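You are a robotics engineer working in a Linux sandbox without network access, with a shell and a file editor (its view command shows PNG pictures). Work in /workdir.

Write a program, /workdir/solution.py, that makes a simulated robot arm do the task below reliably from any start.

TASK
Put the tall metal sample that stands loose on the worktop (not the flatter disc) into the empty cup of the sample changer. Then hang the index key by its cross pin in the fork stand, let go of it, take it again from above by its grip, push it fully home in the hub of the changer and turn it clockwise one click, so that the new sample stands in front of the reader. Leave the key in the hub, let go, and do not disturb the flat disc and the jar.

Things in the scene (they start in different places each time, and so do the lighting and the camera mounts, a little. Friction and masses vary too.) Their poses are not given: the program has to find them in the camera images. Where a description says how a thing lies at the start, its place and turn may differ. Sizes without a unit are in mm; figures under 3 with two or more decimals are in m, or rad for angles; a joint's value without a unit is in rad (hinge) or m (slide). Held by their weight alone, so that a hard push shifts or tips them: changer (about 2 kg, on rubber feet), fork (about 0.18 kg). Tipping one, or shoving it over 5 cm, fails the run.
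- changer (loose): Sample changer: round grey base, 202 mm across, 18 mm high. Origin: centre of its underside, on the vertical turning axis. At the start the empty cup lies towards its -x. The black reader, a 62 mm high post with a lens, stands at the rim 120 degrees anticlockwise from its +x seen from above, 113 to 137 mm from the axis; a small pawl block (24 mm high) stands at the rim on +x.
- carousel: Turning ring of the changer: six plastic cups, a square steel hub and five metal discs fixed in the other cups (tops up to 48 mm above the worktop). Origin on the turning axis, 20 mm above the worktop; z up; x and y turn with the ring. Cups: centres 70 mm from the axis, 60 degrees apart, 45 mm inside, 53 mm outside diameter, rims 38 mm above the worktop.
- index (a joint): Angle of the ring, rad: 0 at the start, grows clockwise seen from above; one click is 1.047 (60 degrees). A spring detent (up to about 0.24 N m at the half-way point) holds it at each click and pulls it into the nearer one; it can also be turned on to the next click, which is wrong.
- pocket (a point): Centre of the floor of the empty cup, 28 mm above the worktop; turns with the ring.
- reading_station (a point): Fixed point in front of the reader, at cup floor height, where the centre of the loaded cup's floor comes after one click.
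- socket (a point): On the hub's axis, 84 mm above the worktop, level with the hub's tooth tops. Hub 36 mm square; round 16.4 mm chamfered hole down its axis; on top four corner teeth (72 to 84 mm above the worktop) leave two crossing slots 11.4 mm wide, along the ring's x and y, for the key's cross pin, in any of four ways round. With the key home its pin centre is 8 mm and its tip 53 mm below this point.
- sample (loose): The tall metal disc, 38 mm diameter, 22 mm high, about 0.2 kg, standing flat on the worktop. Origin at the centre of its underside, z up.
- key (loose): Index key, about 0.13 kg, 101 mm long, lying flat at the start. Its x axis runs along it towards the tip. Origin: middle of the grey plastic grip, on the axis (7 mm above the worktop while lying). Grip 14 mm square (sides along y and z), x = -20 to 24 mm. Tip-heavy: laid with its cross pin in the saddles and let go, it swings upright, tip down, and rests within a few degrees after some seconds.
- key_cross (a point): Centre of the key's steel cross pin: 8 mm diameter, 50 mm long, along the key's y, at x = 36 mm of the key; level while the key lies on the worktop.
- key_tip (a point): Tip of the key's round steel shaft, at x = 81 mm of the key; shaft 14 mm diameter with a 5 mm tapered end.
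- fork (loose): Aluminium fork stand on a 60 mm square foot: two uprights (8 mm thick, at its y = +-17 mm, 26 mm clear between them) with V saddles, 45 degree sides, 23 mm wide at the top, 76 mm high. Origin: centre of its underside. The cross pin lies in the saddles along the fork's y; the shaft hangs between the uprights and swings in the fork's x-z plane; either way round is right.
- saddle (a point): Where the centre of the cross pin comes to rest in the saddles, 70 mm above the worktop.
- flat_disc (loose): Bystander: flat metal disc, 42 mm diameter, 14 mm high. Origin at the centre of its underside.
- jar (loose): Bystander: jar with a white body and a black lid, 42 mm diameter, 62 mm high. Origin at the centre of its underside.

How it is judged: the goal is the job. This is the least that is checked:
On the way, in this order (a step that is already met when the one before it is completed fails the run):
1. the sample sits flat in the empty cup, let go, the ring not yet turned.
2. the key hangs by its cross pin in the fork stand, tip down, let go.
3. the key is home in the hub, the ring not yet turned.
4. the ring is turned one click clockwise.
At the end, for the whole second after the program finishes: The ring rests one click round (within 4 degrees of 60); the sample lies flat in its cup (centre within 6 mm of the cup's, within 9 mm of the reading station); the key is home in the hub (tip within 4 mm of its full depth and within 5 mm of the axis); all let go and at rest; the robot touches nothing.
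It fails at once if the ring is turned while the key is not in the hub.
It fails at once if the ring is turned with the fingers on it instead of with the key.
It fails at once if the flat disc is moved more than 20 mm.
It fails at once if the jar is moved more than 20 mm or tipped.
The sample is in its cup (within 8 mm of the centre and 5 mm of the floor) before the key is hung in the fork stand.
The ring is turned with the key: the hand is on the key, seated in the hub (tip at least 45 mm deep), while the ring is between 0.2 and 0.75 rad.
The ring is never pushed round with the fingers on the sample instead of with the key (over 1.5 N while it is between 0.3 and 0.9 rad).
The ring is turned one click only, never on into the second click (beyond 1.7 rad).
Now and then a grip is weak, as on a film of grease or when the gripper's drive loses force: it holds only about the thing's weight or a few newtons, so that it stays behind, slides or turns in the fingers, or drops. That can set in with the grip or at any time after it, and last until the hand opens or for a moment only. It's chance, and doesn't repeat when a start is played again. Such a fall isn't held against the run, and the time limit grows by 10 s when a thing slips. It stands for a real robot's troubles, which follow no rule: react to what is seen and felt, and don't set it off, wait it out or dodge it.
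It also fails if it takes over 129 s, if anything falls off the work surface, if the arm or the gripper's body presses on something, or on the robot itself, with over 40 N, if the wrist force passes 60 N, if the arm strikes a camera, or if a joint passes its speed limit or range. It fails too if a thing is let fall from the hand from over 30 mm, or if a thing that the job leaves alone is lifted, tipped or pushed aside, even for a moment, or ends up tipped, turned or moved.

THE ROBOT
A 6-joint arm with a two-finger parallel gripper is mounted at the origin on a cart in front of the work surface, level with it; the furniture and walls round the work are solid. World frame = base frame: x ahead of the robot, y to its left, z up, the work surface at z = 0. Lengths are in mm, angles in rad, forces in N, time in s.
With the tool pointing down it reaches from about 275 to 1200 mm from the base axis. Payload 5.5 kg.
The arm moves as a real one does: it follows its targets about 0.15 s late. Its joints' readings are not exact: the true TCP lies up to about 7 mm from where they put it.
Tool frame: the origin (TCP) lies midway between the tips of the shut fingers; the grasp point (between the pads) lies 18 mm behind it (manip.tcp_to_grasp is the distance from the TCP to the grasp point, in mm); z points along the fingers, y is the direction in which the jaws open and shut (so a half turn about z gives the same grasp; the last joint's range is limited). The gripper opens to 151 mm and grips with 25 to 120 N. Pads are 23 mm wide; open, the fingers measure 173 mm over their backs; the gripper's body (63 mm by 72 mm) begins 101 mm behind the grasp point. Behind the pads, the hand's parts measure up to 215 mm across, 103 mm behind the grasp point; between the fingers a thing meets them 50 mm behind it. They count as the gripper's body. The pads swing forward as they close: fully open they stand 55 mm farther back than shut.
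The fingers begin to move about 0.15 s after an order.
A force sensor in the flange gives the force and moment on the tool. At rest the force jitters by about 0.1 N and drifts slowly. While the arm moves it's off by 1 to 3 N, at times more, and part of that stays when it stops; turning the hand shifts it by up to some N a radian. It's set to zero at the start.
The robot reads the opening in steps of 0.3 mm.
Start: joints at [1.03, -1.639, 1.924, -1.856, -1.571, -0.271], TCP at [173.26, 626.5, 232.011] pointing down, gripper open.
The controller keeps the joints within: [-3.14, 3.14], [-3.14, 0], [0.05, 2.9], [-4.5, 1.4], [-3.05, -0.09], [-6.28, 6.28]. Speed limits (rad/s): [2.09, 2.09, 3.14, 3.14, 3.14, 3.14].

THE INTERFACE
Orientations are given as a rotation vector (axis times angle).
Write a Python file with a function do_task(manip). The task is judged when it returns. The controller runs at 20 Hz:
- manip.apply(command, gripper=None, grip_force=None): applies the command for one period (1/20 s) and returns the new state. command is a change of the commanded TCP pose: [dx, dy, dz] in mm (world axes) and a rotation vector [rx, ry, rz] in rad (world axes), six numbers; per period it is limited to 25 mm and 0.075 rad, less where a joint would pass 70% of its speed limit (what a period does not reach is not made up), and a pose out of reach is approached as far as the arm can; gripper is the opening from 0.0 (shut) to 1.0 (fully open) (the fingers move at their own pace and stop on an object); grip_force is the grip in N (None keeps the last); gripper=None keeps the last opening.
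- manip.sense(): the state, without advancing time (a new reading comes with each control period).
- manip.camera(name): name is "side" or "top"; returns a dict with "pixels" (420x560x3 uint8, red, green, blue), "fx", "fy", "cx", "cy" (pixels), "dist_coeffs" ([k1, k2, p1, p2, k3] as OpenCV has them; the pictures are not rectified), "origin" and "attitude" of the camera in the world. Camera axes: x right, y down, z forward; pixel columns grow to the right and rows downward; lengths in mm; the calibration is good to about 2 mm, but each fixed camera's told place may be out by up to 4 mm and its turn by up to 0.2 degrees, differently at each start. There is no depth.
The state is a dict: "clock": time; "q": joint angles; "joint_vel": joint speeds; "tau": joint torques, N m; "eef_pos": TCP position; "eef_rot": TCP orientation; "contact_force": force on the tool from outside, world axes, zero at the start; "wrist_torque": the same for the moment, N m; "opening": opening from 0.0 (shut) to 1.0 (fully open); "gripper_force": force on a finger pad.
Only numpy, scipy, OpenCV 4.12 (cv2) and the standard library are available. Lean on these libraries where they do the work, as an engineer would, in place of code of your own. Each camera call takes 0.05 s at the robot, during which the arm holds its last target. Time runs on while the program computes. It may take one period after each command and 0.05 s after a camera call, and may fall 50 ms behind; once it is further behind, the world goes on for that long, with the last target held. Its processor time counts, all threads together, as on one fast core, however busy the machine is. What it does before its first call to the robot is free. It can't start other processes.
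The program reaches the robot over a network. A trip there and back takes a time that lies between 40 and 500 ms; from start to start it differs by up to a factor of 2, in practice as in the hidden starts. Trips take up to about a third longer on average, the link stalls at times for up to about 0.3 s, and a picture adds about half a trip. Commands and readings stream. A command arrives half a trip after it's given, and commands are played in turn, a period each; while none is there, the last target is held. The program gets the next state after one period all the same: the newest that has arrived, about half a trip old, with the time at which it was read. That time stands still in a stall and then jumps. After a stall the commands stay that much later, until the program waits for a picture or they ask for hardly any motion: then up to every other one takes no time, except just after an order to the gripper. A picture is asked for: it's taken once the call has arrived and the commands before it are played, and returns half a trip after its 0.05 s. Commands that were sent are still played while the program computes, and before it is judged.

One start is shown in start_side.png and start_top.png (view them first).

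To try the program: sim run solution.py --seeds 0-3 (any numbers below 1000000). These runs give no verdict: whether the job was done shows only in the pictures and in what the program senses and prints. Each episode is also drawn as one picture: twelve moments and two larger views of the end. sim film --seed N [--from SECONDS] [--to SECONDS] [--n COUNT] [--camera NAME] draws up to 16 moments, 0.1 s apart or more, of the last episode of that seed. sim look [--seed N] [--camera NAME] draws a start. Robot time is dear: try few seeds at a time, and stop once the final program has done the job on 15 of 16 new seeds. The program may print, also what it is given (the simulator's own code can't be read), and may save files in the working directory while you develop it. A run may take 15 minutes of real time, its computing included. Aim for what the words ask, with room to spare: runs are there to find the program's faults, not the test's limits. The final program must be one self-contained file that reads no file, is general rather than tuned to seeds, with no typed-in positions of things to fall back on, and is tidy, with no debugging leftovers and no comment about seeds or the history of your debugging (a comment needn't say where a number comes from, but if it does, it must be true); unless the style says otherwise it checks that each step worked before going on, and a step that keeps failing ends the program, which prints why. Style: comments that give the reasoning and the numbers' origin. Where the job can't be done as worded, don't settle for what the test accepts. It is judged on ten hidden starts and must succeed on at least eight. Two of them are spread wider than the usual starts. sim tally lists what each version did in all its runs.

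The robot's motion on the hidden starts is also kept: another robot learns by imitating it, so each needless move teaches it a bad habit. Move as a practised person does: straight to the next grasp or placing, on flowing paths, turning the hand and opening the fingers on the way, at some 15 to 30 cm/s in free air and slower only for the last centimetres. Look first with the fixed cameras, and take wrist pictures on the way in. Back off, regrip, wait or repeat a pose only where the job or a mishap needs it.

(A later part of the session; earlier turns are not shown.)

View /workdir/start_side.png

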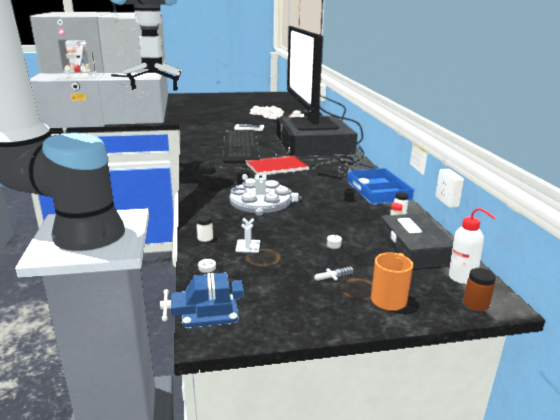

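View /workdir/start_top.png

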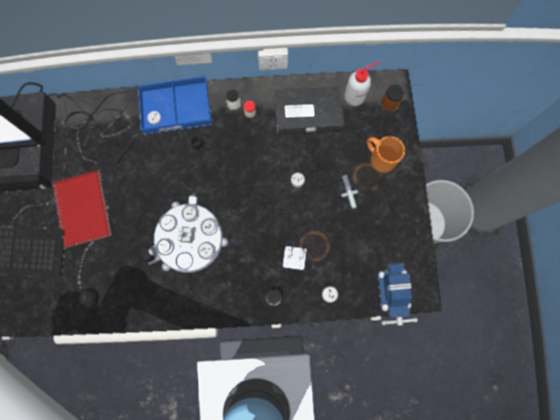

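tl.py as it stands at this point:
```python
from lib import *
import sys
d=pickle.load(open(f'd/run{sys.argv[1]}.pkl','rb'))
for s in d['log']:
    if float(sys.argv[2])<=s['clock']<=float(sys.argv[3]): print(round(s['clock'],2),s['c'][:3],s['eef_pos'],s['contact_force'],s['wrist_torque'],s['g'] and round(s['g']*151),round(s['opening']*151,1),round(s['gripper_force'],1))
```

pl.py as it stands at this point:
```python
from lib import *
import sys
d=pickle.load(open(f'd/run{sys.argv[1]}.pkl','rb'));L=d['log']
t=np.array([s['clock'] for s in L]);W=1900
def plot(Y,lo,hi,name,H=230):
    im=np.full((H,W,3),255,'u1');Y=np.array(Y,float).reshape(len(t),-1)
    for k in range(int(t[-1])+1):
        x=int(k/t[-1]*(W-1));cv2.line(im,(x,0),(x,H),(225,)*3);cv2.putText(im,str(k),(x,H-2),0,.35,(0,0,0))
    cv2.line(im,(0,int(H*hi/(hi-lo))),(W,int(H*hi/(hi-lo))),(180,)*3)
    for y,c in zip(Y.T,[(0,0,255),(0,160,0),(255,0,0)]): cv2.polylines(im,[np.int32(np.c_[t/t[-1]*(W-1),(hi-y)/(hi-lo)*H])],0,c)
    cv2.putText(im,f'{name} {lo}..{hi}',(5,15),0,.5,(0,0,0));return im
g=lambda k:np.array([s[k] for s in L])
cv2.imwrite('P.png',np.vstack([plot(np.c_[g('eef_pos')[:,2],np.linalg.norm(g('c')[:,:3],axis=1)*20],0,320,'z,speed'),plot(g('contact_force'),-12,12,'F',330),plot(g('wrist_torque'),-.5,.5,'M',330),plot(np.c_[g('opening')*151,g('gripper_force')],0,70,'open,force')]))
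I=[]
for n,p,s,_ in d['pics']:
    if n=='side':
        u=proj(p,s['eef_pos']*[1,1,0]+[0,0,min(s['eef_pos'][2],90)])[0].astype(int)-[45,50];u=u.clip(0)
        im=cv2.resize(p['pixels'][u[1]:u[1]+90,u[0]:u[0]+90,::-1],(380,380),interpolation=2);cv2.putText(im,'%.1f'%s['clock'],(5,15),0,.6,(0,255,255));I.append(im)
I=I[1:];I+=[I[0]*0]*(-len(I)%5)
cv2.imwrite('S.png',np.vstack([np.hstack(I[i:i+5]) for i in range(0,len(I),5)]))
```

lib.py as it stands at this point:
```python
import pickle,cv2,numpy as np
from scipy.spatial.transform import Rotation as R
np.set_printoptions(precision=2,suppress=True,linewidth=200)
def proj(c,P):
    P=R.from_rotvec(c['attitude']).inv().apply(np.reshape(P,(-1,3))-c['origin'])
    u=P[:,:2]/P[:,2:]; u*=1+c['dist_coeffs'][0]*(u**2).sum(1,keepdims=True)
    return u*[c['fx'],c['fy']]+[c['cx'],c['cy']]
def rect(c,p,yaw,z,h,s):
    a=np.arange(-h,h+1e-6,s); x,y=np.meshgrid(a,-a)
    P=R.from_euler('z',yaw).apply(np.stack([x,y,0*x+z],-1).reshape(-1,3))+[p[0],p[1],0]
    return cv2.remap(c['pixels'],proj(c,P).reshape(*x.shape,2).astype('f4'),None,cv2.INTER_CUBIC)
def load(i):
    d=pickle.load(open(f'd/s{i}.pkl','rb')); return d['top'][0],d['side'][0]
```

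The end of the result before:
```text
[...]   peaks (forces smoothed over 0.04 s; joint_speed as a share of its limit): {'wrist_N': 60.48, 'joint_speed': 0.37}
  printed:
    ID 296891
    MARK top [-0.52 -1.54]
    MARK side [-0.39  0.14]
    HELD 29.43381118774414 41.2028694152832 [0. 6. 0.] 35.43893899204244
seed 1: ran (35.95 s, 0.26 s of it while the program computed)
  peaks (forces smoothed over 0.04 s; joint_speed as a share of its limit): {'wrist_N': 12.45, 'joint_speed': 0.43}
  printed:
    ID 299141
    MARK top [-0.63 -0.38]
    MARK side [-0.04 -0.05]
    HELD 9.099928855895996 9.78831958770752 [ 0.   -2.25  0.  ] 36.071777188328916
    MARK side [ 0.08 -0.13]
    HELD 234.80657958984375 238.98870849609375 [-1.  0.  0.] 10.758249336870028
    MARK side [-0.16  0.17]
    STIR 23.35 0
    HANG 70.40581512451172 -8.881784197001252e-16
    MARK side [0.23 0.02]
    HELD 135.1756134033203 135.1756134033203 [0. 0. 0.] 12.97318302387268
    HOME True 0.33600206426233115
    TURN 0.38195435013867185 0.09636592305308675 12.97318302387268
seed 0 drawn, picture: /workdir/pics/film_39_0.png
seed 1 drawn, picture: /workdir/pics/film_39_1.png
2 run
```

```bash
cd /workdir; python3 tl.py 0 6.3 7.2 | cut -c1-150; python3 tl.py 0 10.4 13 | cut -c1-150; sim film --seed 0 --from 10.5 --to 12.3 --n 4; python3 pl.py 0
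```

View /workdir/pics/film_39_0.png

```text
6.33 [0. 0. 0.] [ 447.82 -395.71   12.23] [-8.29 -4.51  0.28] [-0.17  0.29 -0.03] 0.0 56.0 0.0
6.33 [0. 0. 0.] [ 447.82 -395.7    12.21] [-8.15 -4.36  0.05] [-0.17  0.28 -0.03] 0.0 56.0 0.0
6.38 [0. 0. 0.] [ 447.83 -395.73   12.14] [-8.08 -4.25 -0.1 ] [-0.18  0.27 -0.03] 0.0 52.2 0.0
6.44 [0. 0. 0.] [ 447.84 -395.73   12.09] [-8.21 -4.15 -0.09] [-0.18  0.27 -0.03] 0.0 43.0 0.0
6.52 [0. 0. 0.] [ 448.05 -396.03   12.4 ] [-9.78 -2.43  7.62] [ 0.73  0.73 -0.03] 0.0 36.1 24.4
6.57 [-0.    0.    0.17] [ 448.05 -396.03   12.41] [-9.37 -2.84  6.99] [ 0.54  0.65 -0.02] 0.0 36.1 24.4
6.62 [-0.    0.    0.79] [ 448.05 -396.02   12.41] [-9.34 -2.39  7.22] [ 0.54  0.66 -0.03] 0.0 36.1 24.4
6.67 [-0.    0.01  1.97] [ 448.05 -396.03   12.41] [-9.4  -2.8   7.12] [ 0.55  0.66 -0.03] 0.0 36.1 24.4
6.72 [-0.01  0.02  3.6 ] [ 448.05 -396.03   12.41] [-9.6  -2.77  7.2 ] [ 0.55  0.66 -0.03] 0.0 36.1 24.4
6.78 [-0.01  0.02  5.4 ] [ 448.05 -396.02   12.41] [-9.48 -2.44  7.34] [ 0.55  0.66 -0.04] 0.0 36.1 24.4
6.83 [-0.01  0.03  7.03] [ 448.05 -396.02   12.41] [-9.7  -2.44  7.34] [ 0.55  0.66 -0.03] 0.0 36.1 24.4
6.88 [-0.02  0.03  8.21] [ 448.05 -396.02   12.41] [-9.5  -2.6   7.12] [ 0.54  0.66 -0.03] 0.0 36.1 24.4
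6.92 [-0.02  0.04  8.83] [ 448.05 -396.03   12.42] [-9.37 -2.92  6.59] [ 0.46  0.59 -0.03] 0.0 36.1 24.5
6.98 [-0.02  0.04  9.  ] [ 448.03 -395.98   12.53] [-7.99 -4.81  0.12] [-0.34  0.13 -0.04] 0.0 36.1 25.3
7.03 [-0.02  0.04  9.  ] [ 447.85 -395.72   12.72] [-8.32 -4.62 -2.67] [-0.16  0.3  -0.03] 0.0 36.1 25.5
7.08 [-0.02  0.04  9.  ] [ 447.69 -395.51   13.65] [-8.41 -4.2  -2.36] [-0.16  0.3  -0.03] 0.0 36.1 25.5
7.12 [-0.02  0.04  9.  ] [ 447.61 -395.39   15.73] [-8.78 -3.92 -2.09] [-0.18  0.29 -0.03] 0.0 36.1 25.5
7.16 [0.02 0.24 8.87] [ 447.58 -395.34   17.87] [-7.84 -3.31 -1.82] [-0.17  0.29 -0.03] 0.0 36.1 25.5
11.2 [-0.02 -0.03 -0.16] [553.31 164.23  64.95] [-7.81 -3.21 -1.42] [-0.14  0.27 -0.03] 0.0 35.4 26.7
11.25 [-0.07 -0.12 -0.67] [553.31 164.23  64.95] [-7.92 -3.31 -1.52] [-0.14  0.27 -0.03] 0.0 35.4 26.7
11.31 [-0.15 -0.26 -1.47] [553.31 164.22  64.94] [-8.06 -3.19 -1.63] [-0.13  0.28 -0.03] 0.0 35.4 26.7
11.36 [-0.23 -0.4  -2.27] [553.31 164.23  64.95] [-8.09 -3.16 -1.51] [-0.14  0.28 -0.03] 0.0 35.4 26.7
11.4 [-0.27 -0.46 -2.72] [553.3  164.23  64.95] [-8.12 -3.32 -1.17] [-0.14  0.28 -0.03] 0.0 35.4 26.7
11.44 [-0.24 -0.4  -2.69] [553.31 164.22  64.95] [-7.99 -3.33 -1.55] [-0.14  0.28 -0.02] 0.0 35.4 26.7
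11.51 [-0.16 -0.27 -2.38] [553.31 164.22  64.93] [-7.95 -3.22 -1.59] [-0.14  0.28 -0.03] 0.0 35.4 26.7
11.54 [-0.07 -0.13 -2.05] [553.32 164.2   64.88] [-7.93 -3.31 -1.53] [-0.14  0.26 -0.02] 0.0 35.4 26.7
11.57 [-0.01 -0.04 -1.83] [553.32 164.16  64.76] [-7.87 -3.27 -1.32] [-0.13  0.26 -0.02] 0.0 35.4 26.7
11.62 [ 0.01 -0.   -1.76] [553.31 164.09  64.45] [-8.22 -3.33 -0.73] [-0.13  0.28 -0.02] 0.0 35.4 26.7
11.7 [ 0.01 -0.   -1.75] [553.25 163.9   63.22] [-7.92 -3.72 -0.9 ] [-0.13  0.25 -0.02] 0.0 35.4 26.7
11.75 [ 0.01 -0.   -1.65] [553.12 163.64  61.67] [-7.59 -4.35 -0.94] [-0.15  0.26 -0.03] 0.0 35.4 26.7
11.8 [ 0.01 -0.   -1.33] [552.91 163.3   59.64] [-7.67 -3.24 -1.16] [-0.15  0.25 -0.03] 0.0 35.4 26.7
11.83 [ 0.   -0.   -0.86] [552.73 163.07  58.12] [-8.26 -3.88 -1.76] [-0.15  0.27 -0.02] 0.0 35.4 26.7
11.9 [ 0.   -0.   -0.39] [552.43 162.67  55.04] [-7.09 -3.93 -1.77] [-0.16  0.26 -0.02] 0.0 35.4 26.7
11.95 [ 0.   -0.   -0.09] [552.27 162.45  52.86] [-6.67 -3.94 -2.11] [-0.16  0.27 -0.02] 0.0 35.4 26.7
12.0 [0. 0. 0.] [552.17 162.31  50.81] [-7.69 -4.12 -2.18] [-0.16  0.28 -0.02] 52 35.4 26.7
12.04 [0. 0. 0.] [552.14 162.24  49.21] [-8.14 -3.65 -1.96] [-0.15  0.28 -0.02] 52 35.4 26.7
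12.1 [0. 0. 0.] [552.11 162.18  47.08] [-7.92 -3.57 -1.91] [-0.15  0.28 -0.02] 52 35.4 26.7
12.15 [0. 0. 0.] [552.57 162.24  45.87] [-15.18   0.16  32.46] [ 1.33  3.45 -0.05] 52 35.4 29.9
picture: /workdir/pics/part_2_0.png
```

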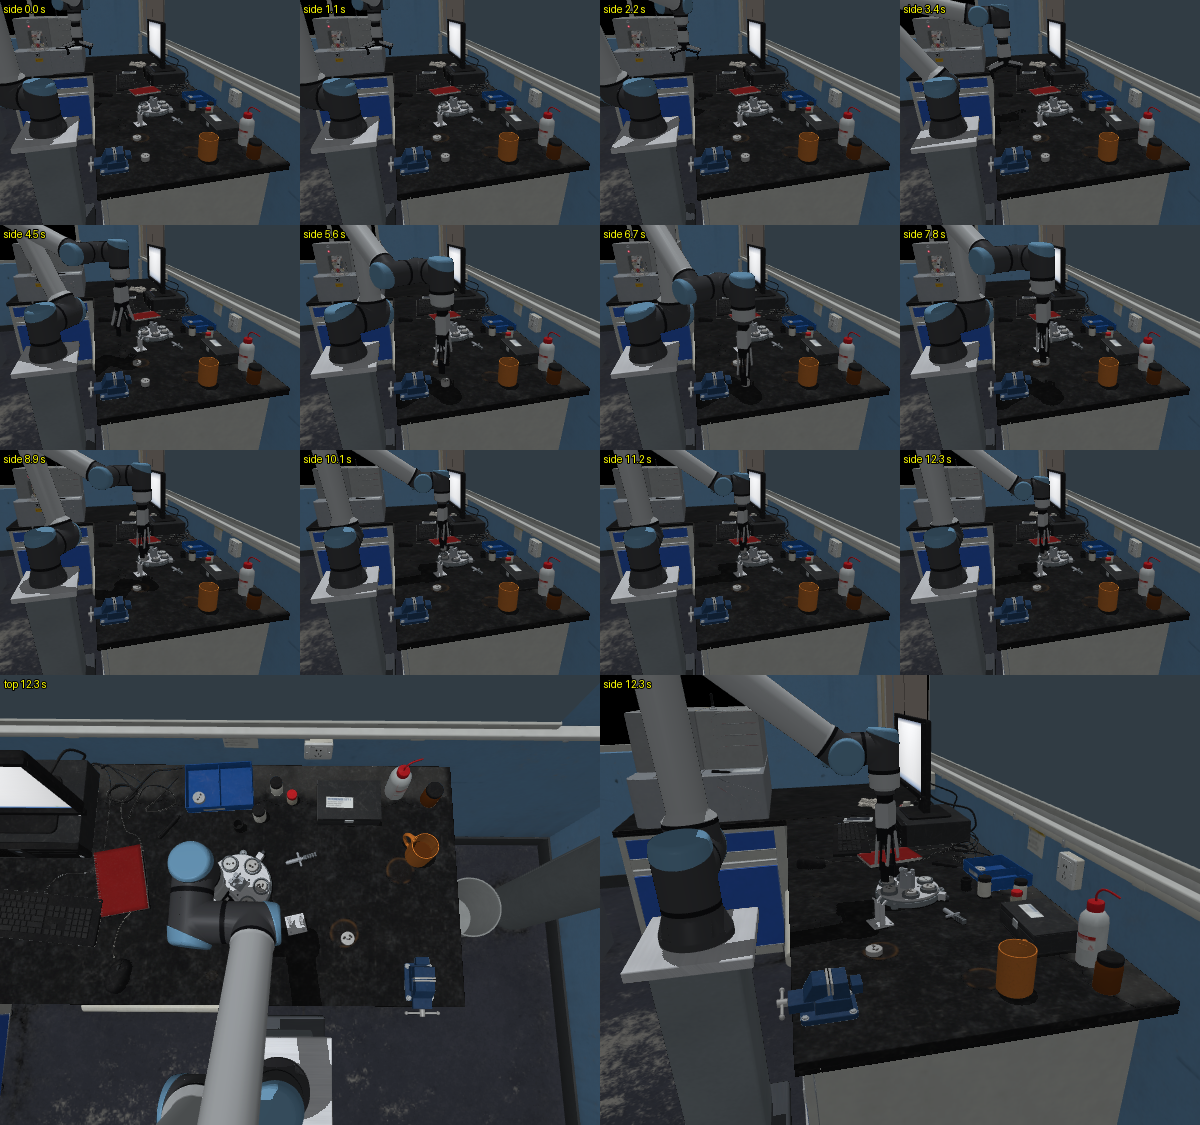

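```bash
cd /workdir; python3 tl.py 0 7.2 10.4 | awk '{print $1,$(NF-1),$NF}' | tr '\n' ';'; cat > hv.py <<'E'
from lib import *
import sys
I=[]
for sd in sys.argv[2:]:
    d=pickle.load(open(f'd/run{sd}.pkl','rb'));P=[p for p in d['pics'] if p[0]=='side'];n,p,s,_=P[int(sys.argv[1])]
    u=proj(p,s['eef_pos'])[0].astype(int)-[25,22]
    I.append(np.vstack([cv2.resize(q['pixels'][u[1]:u[1]+50,u[0]:u[0]+50,::-1],(450,450),interpolation=2) for q in (p,P[0][1])]))
cv2.imwrite('S.png',np.hstack(I))
E
python3 hv.py 1 0 1 4
```

View /workdir/S.png

```text
7.22 36.1 25.5;7.28 36.1 25.5;7.3 36.1 25.5;7.35 36.1 25.5;7.42 36.1 25.5;7.47 36.1 25.5;7.5 36.1 25.3;7.57 36.1 23.1;7.62 35.4 27.1;7.67 35.4 26.7;7.72 35.4 26.7;7.76 35.4 26.7;7.81 35.4 26.7;7.88 35.4 26.7;7.93 35.4 26.7;7.97 35.4 26.7;8.01 35.4 26.7;8.07 35.4 26.7;8.12 35.4 26.7;8.18 35.4 26.7;8.22 35.4 26.7;8.28 35.4 26.7;8.32 35.4 26.7;8.37 35.4 26.7;8.43 35.4 26.7;8.47 35.4 26.7;8.52 35.4 26.7;8.55 35.4 26.7;8.62 35.4 26.7;8.68 35.4 26.7;8.72 35.4 26.7;8.77 35.4 26.7;8.83 35.4 26.7;8.88 35.4 26.7;8.89 35.4 26.7;8.94 35.4 26.7;9.02 35.4 26.7;9.07 35.4 26.7;9.12 35.4 26.7;9.18 35.4 26.7;9.22 35.4 26.7;9.27 35.4 26.7;9.31 35.4 26.7;9.34 35.4 26.7;9.39 35.4 26.7;9.45 35.4 26.7;9.51 35.4 26.7;9.56 35.4 26.7;9.62 35.4 26.7;9.67 35.4 26.7;9.72 35.4 26.7;9.78 35.4 26.7;9.8 35.4 26.7;9.88 35.4 26.7;9.93 35.4 26.7;9.96 35.4 26.7;10.01 35.4 26.7;10.07 35.4 26.7;10.12 35.4 26.7;10.18 35.4 26.7;
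```

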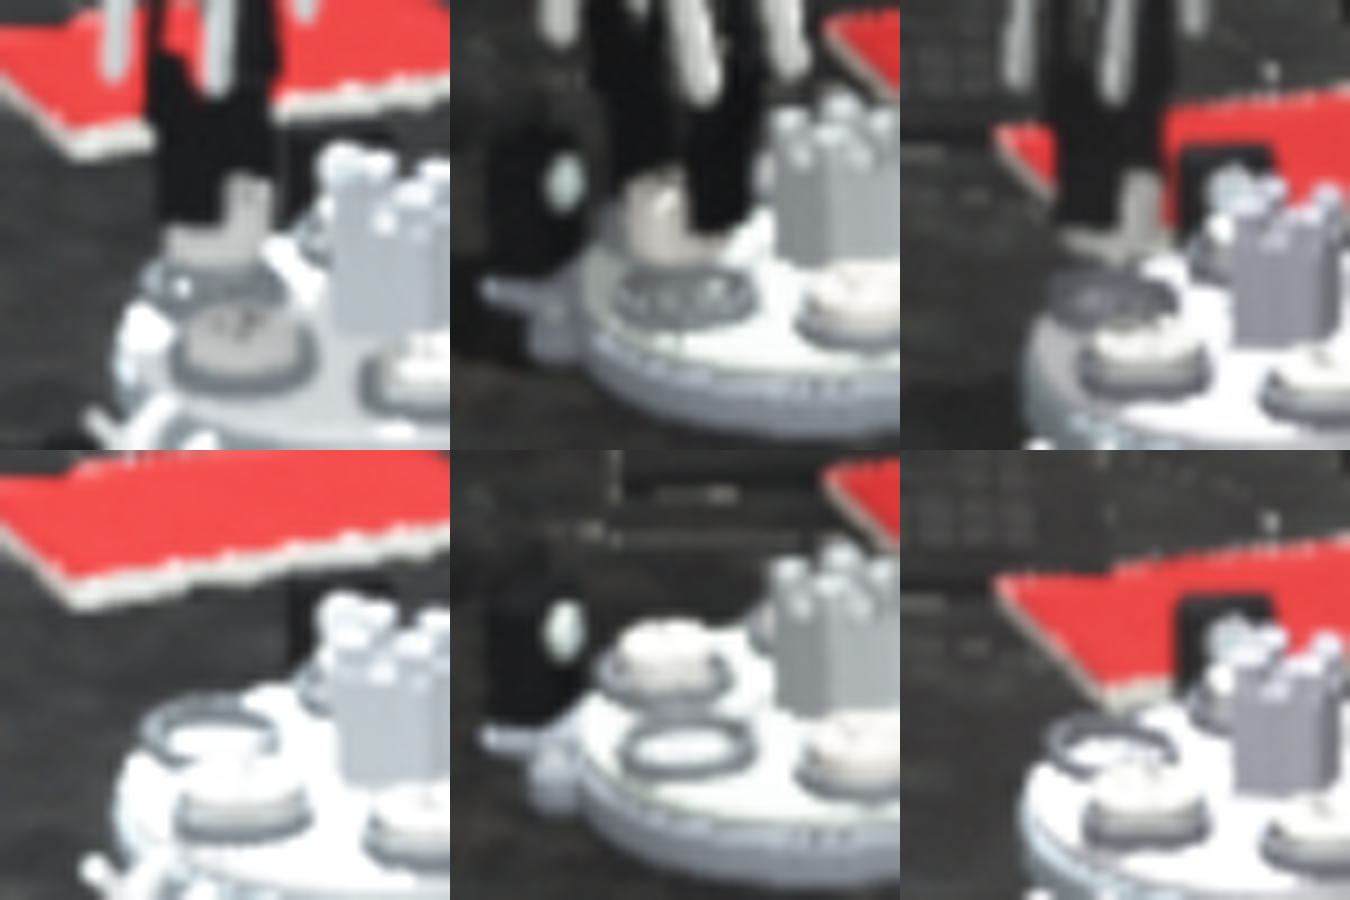

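```bash
cd /workdir; cat > gf.py <<'E'
from lib import *
import sys
for sd in sys.argv[1:]:
    L=pickle.load(open(f'd/run{sd}.pkl','rb'))['log'];last=(0,0);o=[]
    for s in L:
        v=(round(s['opening']*151,1),s['gripper_force'])
        if (v[1]>0 or last[1]>0) and (abs(v[0]-last[0])>.1 or abs(v[1]-last[1])>.15): o.append('%.2f z%.0f %.1f/%.1f'%(s['clock'],s['eef_pos'][2],*v)+('\n' if v[1]==0 else ''));last=v
    print(sd,' | '.join(o))
E
python3 gf.py 0 1 4; python3 tl.py 1 30 36 | cut -c1-140 | awk 'NR%2'
```

```text
0 6.52 z12 36.1/24.4 | 6.98 z13 36.1/25.3 | 7.03 z13 36.1/25.5 | 7.50 z67 36.1/25.3 | 7.57 z79 36.1/23.1 | 7.62 z88 35.4/27.1 | 7.67 z97 35.4/26.7 | 12.15 z46 35.4/29.9
1 6.03 z13 36.1/24.8 | 6.47 z13 36.1/25.4 | 7.08 z77 36.1/25.6 | 10.91 z41 38.6/0.0
 | 15.14 z5 13.3/12.4 | 15.21 z6 10.8/41.2 | 15.61 z6 10.8/40.8 | 15.66 z6 10.8/40.4 | 19.88 z69 11.4/33.9 | 19.91 z69 14.6/0.0 | 19.98 z69 26.3/0.0
 | 24.90 z94 14.2/0.3 | 24.94 z94 13.0/25.8 | 25.35 z94 13.0/25.6 | 25.40 z95 13.0/25.3 | 30.32 z101 13.0/25.7 | 30.36 z101 13.0/25.8 | 30.41 z101 13.0/26.0 | 30.46 z101 13.0/26.2 | 30.50 z101 13.0/26.4 | 30.56 z101 13.0/26.6 | 30.62 z101 13.0/26.9 | 30.72 z101 13.0/27.3 | 30.81 z101 11.7/62.2 | 30.85 z101 11.7/59.4 | 31.01 z101 11.7/59.6 | 31.61 z101 11.4/59.6 | 32.02 z101 11.4/59.9 | 32.12 z101 11.4/60.1 | 32.52 z101 11.4/59.9 | 33.17 z101 13.0/24.7 | 33.21 z101 19.3/0.0

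4 5.67 z12 37.0/10.6 | 5.72 z13 36.1/24.6 | 5.97 z13 36.1/25.3 | 6.02 z13 36.1/25.5 | 10.52 z42 39.9/0.0
 | 16.36 z6 11.7/31.7 | 16.41 z6 10.8/41.0 | 16.62 z6 10.8/40.8 | 16.67 z6 10.8/40.3 | 21.64 z72 13.3/11.2 | 21.72 z72 25.0/0.0
 | 29.18 z95 23.1/0.2 | 29.22 z95 17.7/0.0
 | 29.27 z95 13.0/26.9 | 29.43 z95 13.0/26.8 | 29.48 z95 13.0/26.3 | 35.80 z102 13.0/26.6 | 35.93 z102 13.0/26.8 | 36.05 z102 13.0/27.1 | 36.19 z102 13.0/27.4 | 36.29 z101 13.0/27.7 | 36.43 z102 13.0/27.2 | 36.48 z102 11.4/60.2 | 36.54 z102 11.4/59.8 | 37.55 z102 11.4/60.0 | 38.40 z102 13.0/25.0 | 38.46 z102 21.8/0.0

30.02 [ 0.    0.   -0.12] [474.03 222.18 102.07] [ 2.08  3.48 -1.23] [-0.   -0.01 -0.05] 0.0 13.0 25.3
30.11 [ 0.    0.   -0.12] [474.07 222.18 101.59] [ 1.57  3.29 -0.51] [-0.   -0.01 -0.04] 0.0 13.0 25.3
30.22 [ 0.    0.   -0.12] [474.1  222.19 101.26] [ 1.91  3.78 -0.93] [-0.   -0.01 -0.05] 0.0 13.0 25.3
30.32 [ 0.    0.   -0.12] [474.16 222.2  101.06] [1.18 3.66 1.37] [-0.07  0.26 -0.05] 0.0 13.0 25.7
30.41 [ 0.    0.   -0.12] [474.26 222.2  100.94] [0.75 3.7  3.77] [-0.12  0.57 -0.05] 0.0 13.0 26.0
30.5 [0.01 0.02 0.82] [474.39 222.21 100.86] [0.13 3.68 6.26] [-0.17  0.88 -0.05] 0.0 13.0 26.4
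30.62 [0. 0. 0.] [474.53 222.23 100.75] [-0.82  3.3   9.62] [-0.23  1.28 -0.06] 0.0 13.0 26.9
30.72 [ 0.  0. -0.] [474.66 222.25 100.66] [-1.6   3.67 12.16] [-0.26  1.6  -0.05] 0.0 13.0 27.3
30.81 [ 0.  0. -0.] [474.69 222.27 100.77] [-2.24  3.27 19.82] [-0.1   1.63 -0.05] 0.0 11.7 62.2
30.92 [ 0.  0. -0.] [474.62 222.3  101.33] [3.22 3.48 0.92] [ 0.06 -0.24 -0.05] 0.0 11.7 59.6
31.01 [ 0.  0. -0.] [474.38 222.25 101.39] [2.61 3.46 0.15] [ 0.   -0.15 -0.04] 0.0 11.7 59.6
31.12 [ 0.  0. -0.] [474.28 222.24 101.42] [ 2.5   3.51 -0.4 ] [-0.   -0.12 -0.06] 0.0 11.7 59.6
31.21 [ 0.  0. -0.] [474.24 222.24 101.41] [ 2.09  3.81 -0.29] [-0.04 -0.03 -0.04] 0.0 11.7 59.6
31.29 [ 0.  0. -0.] [474.22 222.24 101.41] [2.22 3.33 0.12] [-0.02 -0.01 -0.04] 0.0 11.7 59.6
31.39 [ 0.  0. -0.] [474.23 222.24 101.41] [1.68 3.51 0.72] [-0.01  0.01 -0.04] 0.0 11.7 59.6
31.52 [ 0.  0. -0.] [474.24 222.25 101.42] [ 1.98  3.54 -0.35] [ 0.03 -0.18  0.17] 0.0 11.7 59.6
31.61 [ 0.  0. -0.] [474.27 222.27 101.43] [ 2.95  2.45 -1.59] [ 0.12 -0.42  0.12] 0.0 11.4 59.6
31.71 [ 0.  0. -0.] [474.32 222.28 101.45] [ 2.08  2.09 -1.71] [ 0.19 -0.67  0.18] 0.0 11.4 59.7
31.82 [ 0.  0. -0.] [474.37 222.29 101.46] [ 2.78  1.79 -1.19] [ 0.23 -0.99  0.27] 0.0 11.4 59.7
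31.92 [ 0.  0. -0.] [474.44 222.29 101.48] [ 4.56  1.39 -2.99] [ 0.21 -1.3   0.3 ] 0.0 11.4 59.7
32.02 [ 0.  0. -0.] [474.47 222.29 101.49] [ 2.64  0.3  -2.23] [ 0.09 -1.18  0.06] 0.0 11.4 59.9
32.12 [ 0.  0. -0.] [474.34 222.26 101.45] [ 0.76 -0.07 -1.81] [-0.04 -0.19  0.  ] 0.0 11.4 60.1
32.18 [ 0.  0. -0.] [474.27 222.27 101.42] [-0.49  0.05 -0.4 ] [ 0.01 -0.07 -0.  ] 0.0 11.4 60.2
32.32 [0. 0. 0.] [474.29 222.27 101.44] [-0.46 -0.56 -0.95] [-0.14 -0.36  0.03] 0.0 11.4 60.1
32.42 [0. 0. 0.] [474.36 222.22 101.46] [ 0.11 -0.38 -1.19] [-0.3  -0.64  0.04] 0.0 11.4 60.0
32.52 [0. 0. 0.] [474.38 222.21 101.47] [ 0.2  -1.16 -1.15] [-0.27 -0.63  0.03] 0.0 11.4 59.9
32.62 [0. 0. 0.] [474.36 222.22 101.46] [-0.24 -1.26 -1.2 ] [-0.29 -0.62  0.03] 0.0 11.4 59.9
32.72 [0. 0. 0.] [474.38 222.2  101.46] [ 0.05 -1.32 -0.78] [-0.34 -0.69  0.03] 0.0 11.4 60.0
32.8 [0. 0. 0.] [474.39 222.2  101.46] [ 0.12 -1.31 -0.91] [-0.36 -0.7   0.04] 40 11.4 59.9
32.9 [0. 0. 0.] [474.39 222.2  101.46] [ 0.21 -1.24 -1.13] [-0.36 -0.71  0.04] 40 11.4 59.9
33.02 [0. 0. 0.] [474.39 222.2  101.46] [ 0.2  -1.65 -0.85] [-0.36 -0.71  0.04] 40 11.4 59.9
33.12 [0. 0. 0.] [474.4  222.2  101.47] [ 0.03 -1.34 -1.05] [-0.36 -0.72  0.04] 40 11.4 59.9
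33.21 [0. 0. 0.] [474.34 222.24 101.45] [-1.59 -0.61  0.46] [-0.02  0.03 -0.  ] 40 19.3 0.0
33.32 [-0.    0.    0.79] [474.26 222.28 101.42] [-1.47 -0.61  0.22] [-0.02  0.01  0.02] 40 36.4 0.0
33.41 [-0.02  0.    3.6 ] [474.26 222.28 101.43] [-1.52 -0.82  0.69] [-0.02  0.    0.  ] 40 39.9 0.0
33.51 [-0.03  0.    7.03] [474.26 222.28 101.42] [-1.44 -0.65  0.38] [-0.03  0.01  0.01] 40 39.9 0.0
33.61 [-0.04  0.    8.83] [474.24 222.28 101.49] [-1.8  -0.65  0.34] [-0.02  0.01  0.01] 40 39.9 0.0
33.71 [-0.04  0.    8.5 ] [474.13 222.27 102.63] [-0.8   0.41 -0.75] [-0.03  0.01  0.01] 40 39.9 0.0
33.8 [-0.03  0.    6.17] [473.99 222.25 106.78] [-1.26 -0.52 -1.68] [-0.04  0.01  0.01] 40 39.9 0.0
33.88 [-0.01  0.    2.75] [473.94 222.24 114.57] [-1.61 -1.21 -0.73] [-0.04  0.    0.  ] 40 39.9 0.0
34.02 [-0.    0.    0.47] [474.14 222.28 133.87] [-1.25 -1.53 -0.9 ] [-0.03  0.01  0.01] 40 39.9 0.0
34.11 [0. 0. 0.] [474.3  222.31 148.83] [-2.36 -0.66 -0.87] [-0.03  0.    0.  ] 40 39.9 0.0
34.22 [0. 0. 0.] [474.39 222.33 163.84] [-2.   -1.31 -0.02] [-0.02  0.    0.01] 40 39.9 0.0
34.3 [0. 0. 0.] [474.35 222.33 171.34] [-1.86 -1.15  0.85] [-0.02  0.01 -0.01] 40 39.9 0.0
```

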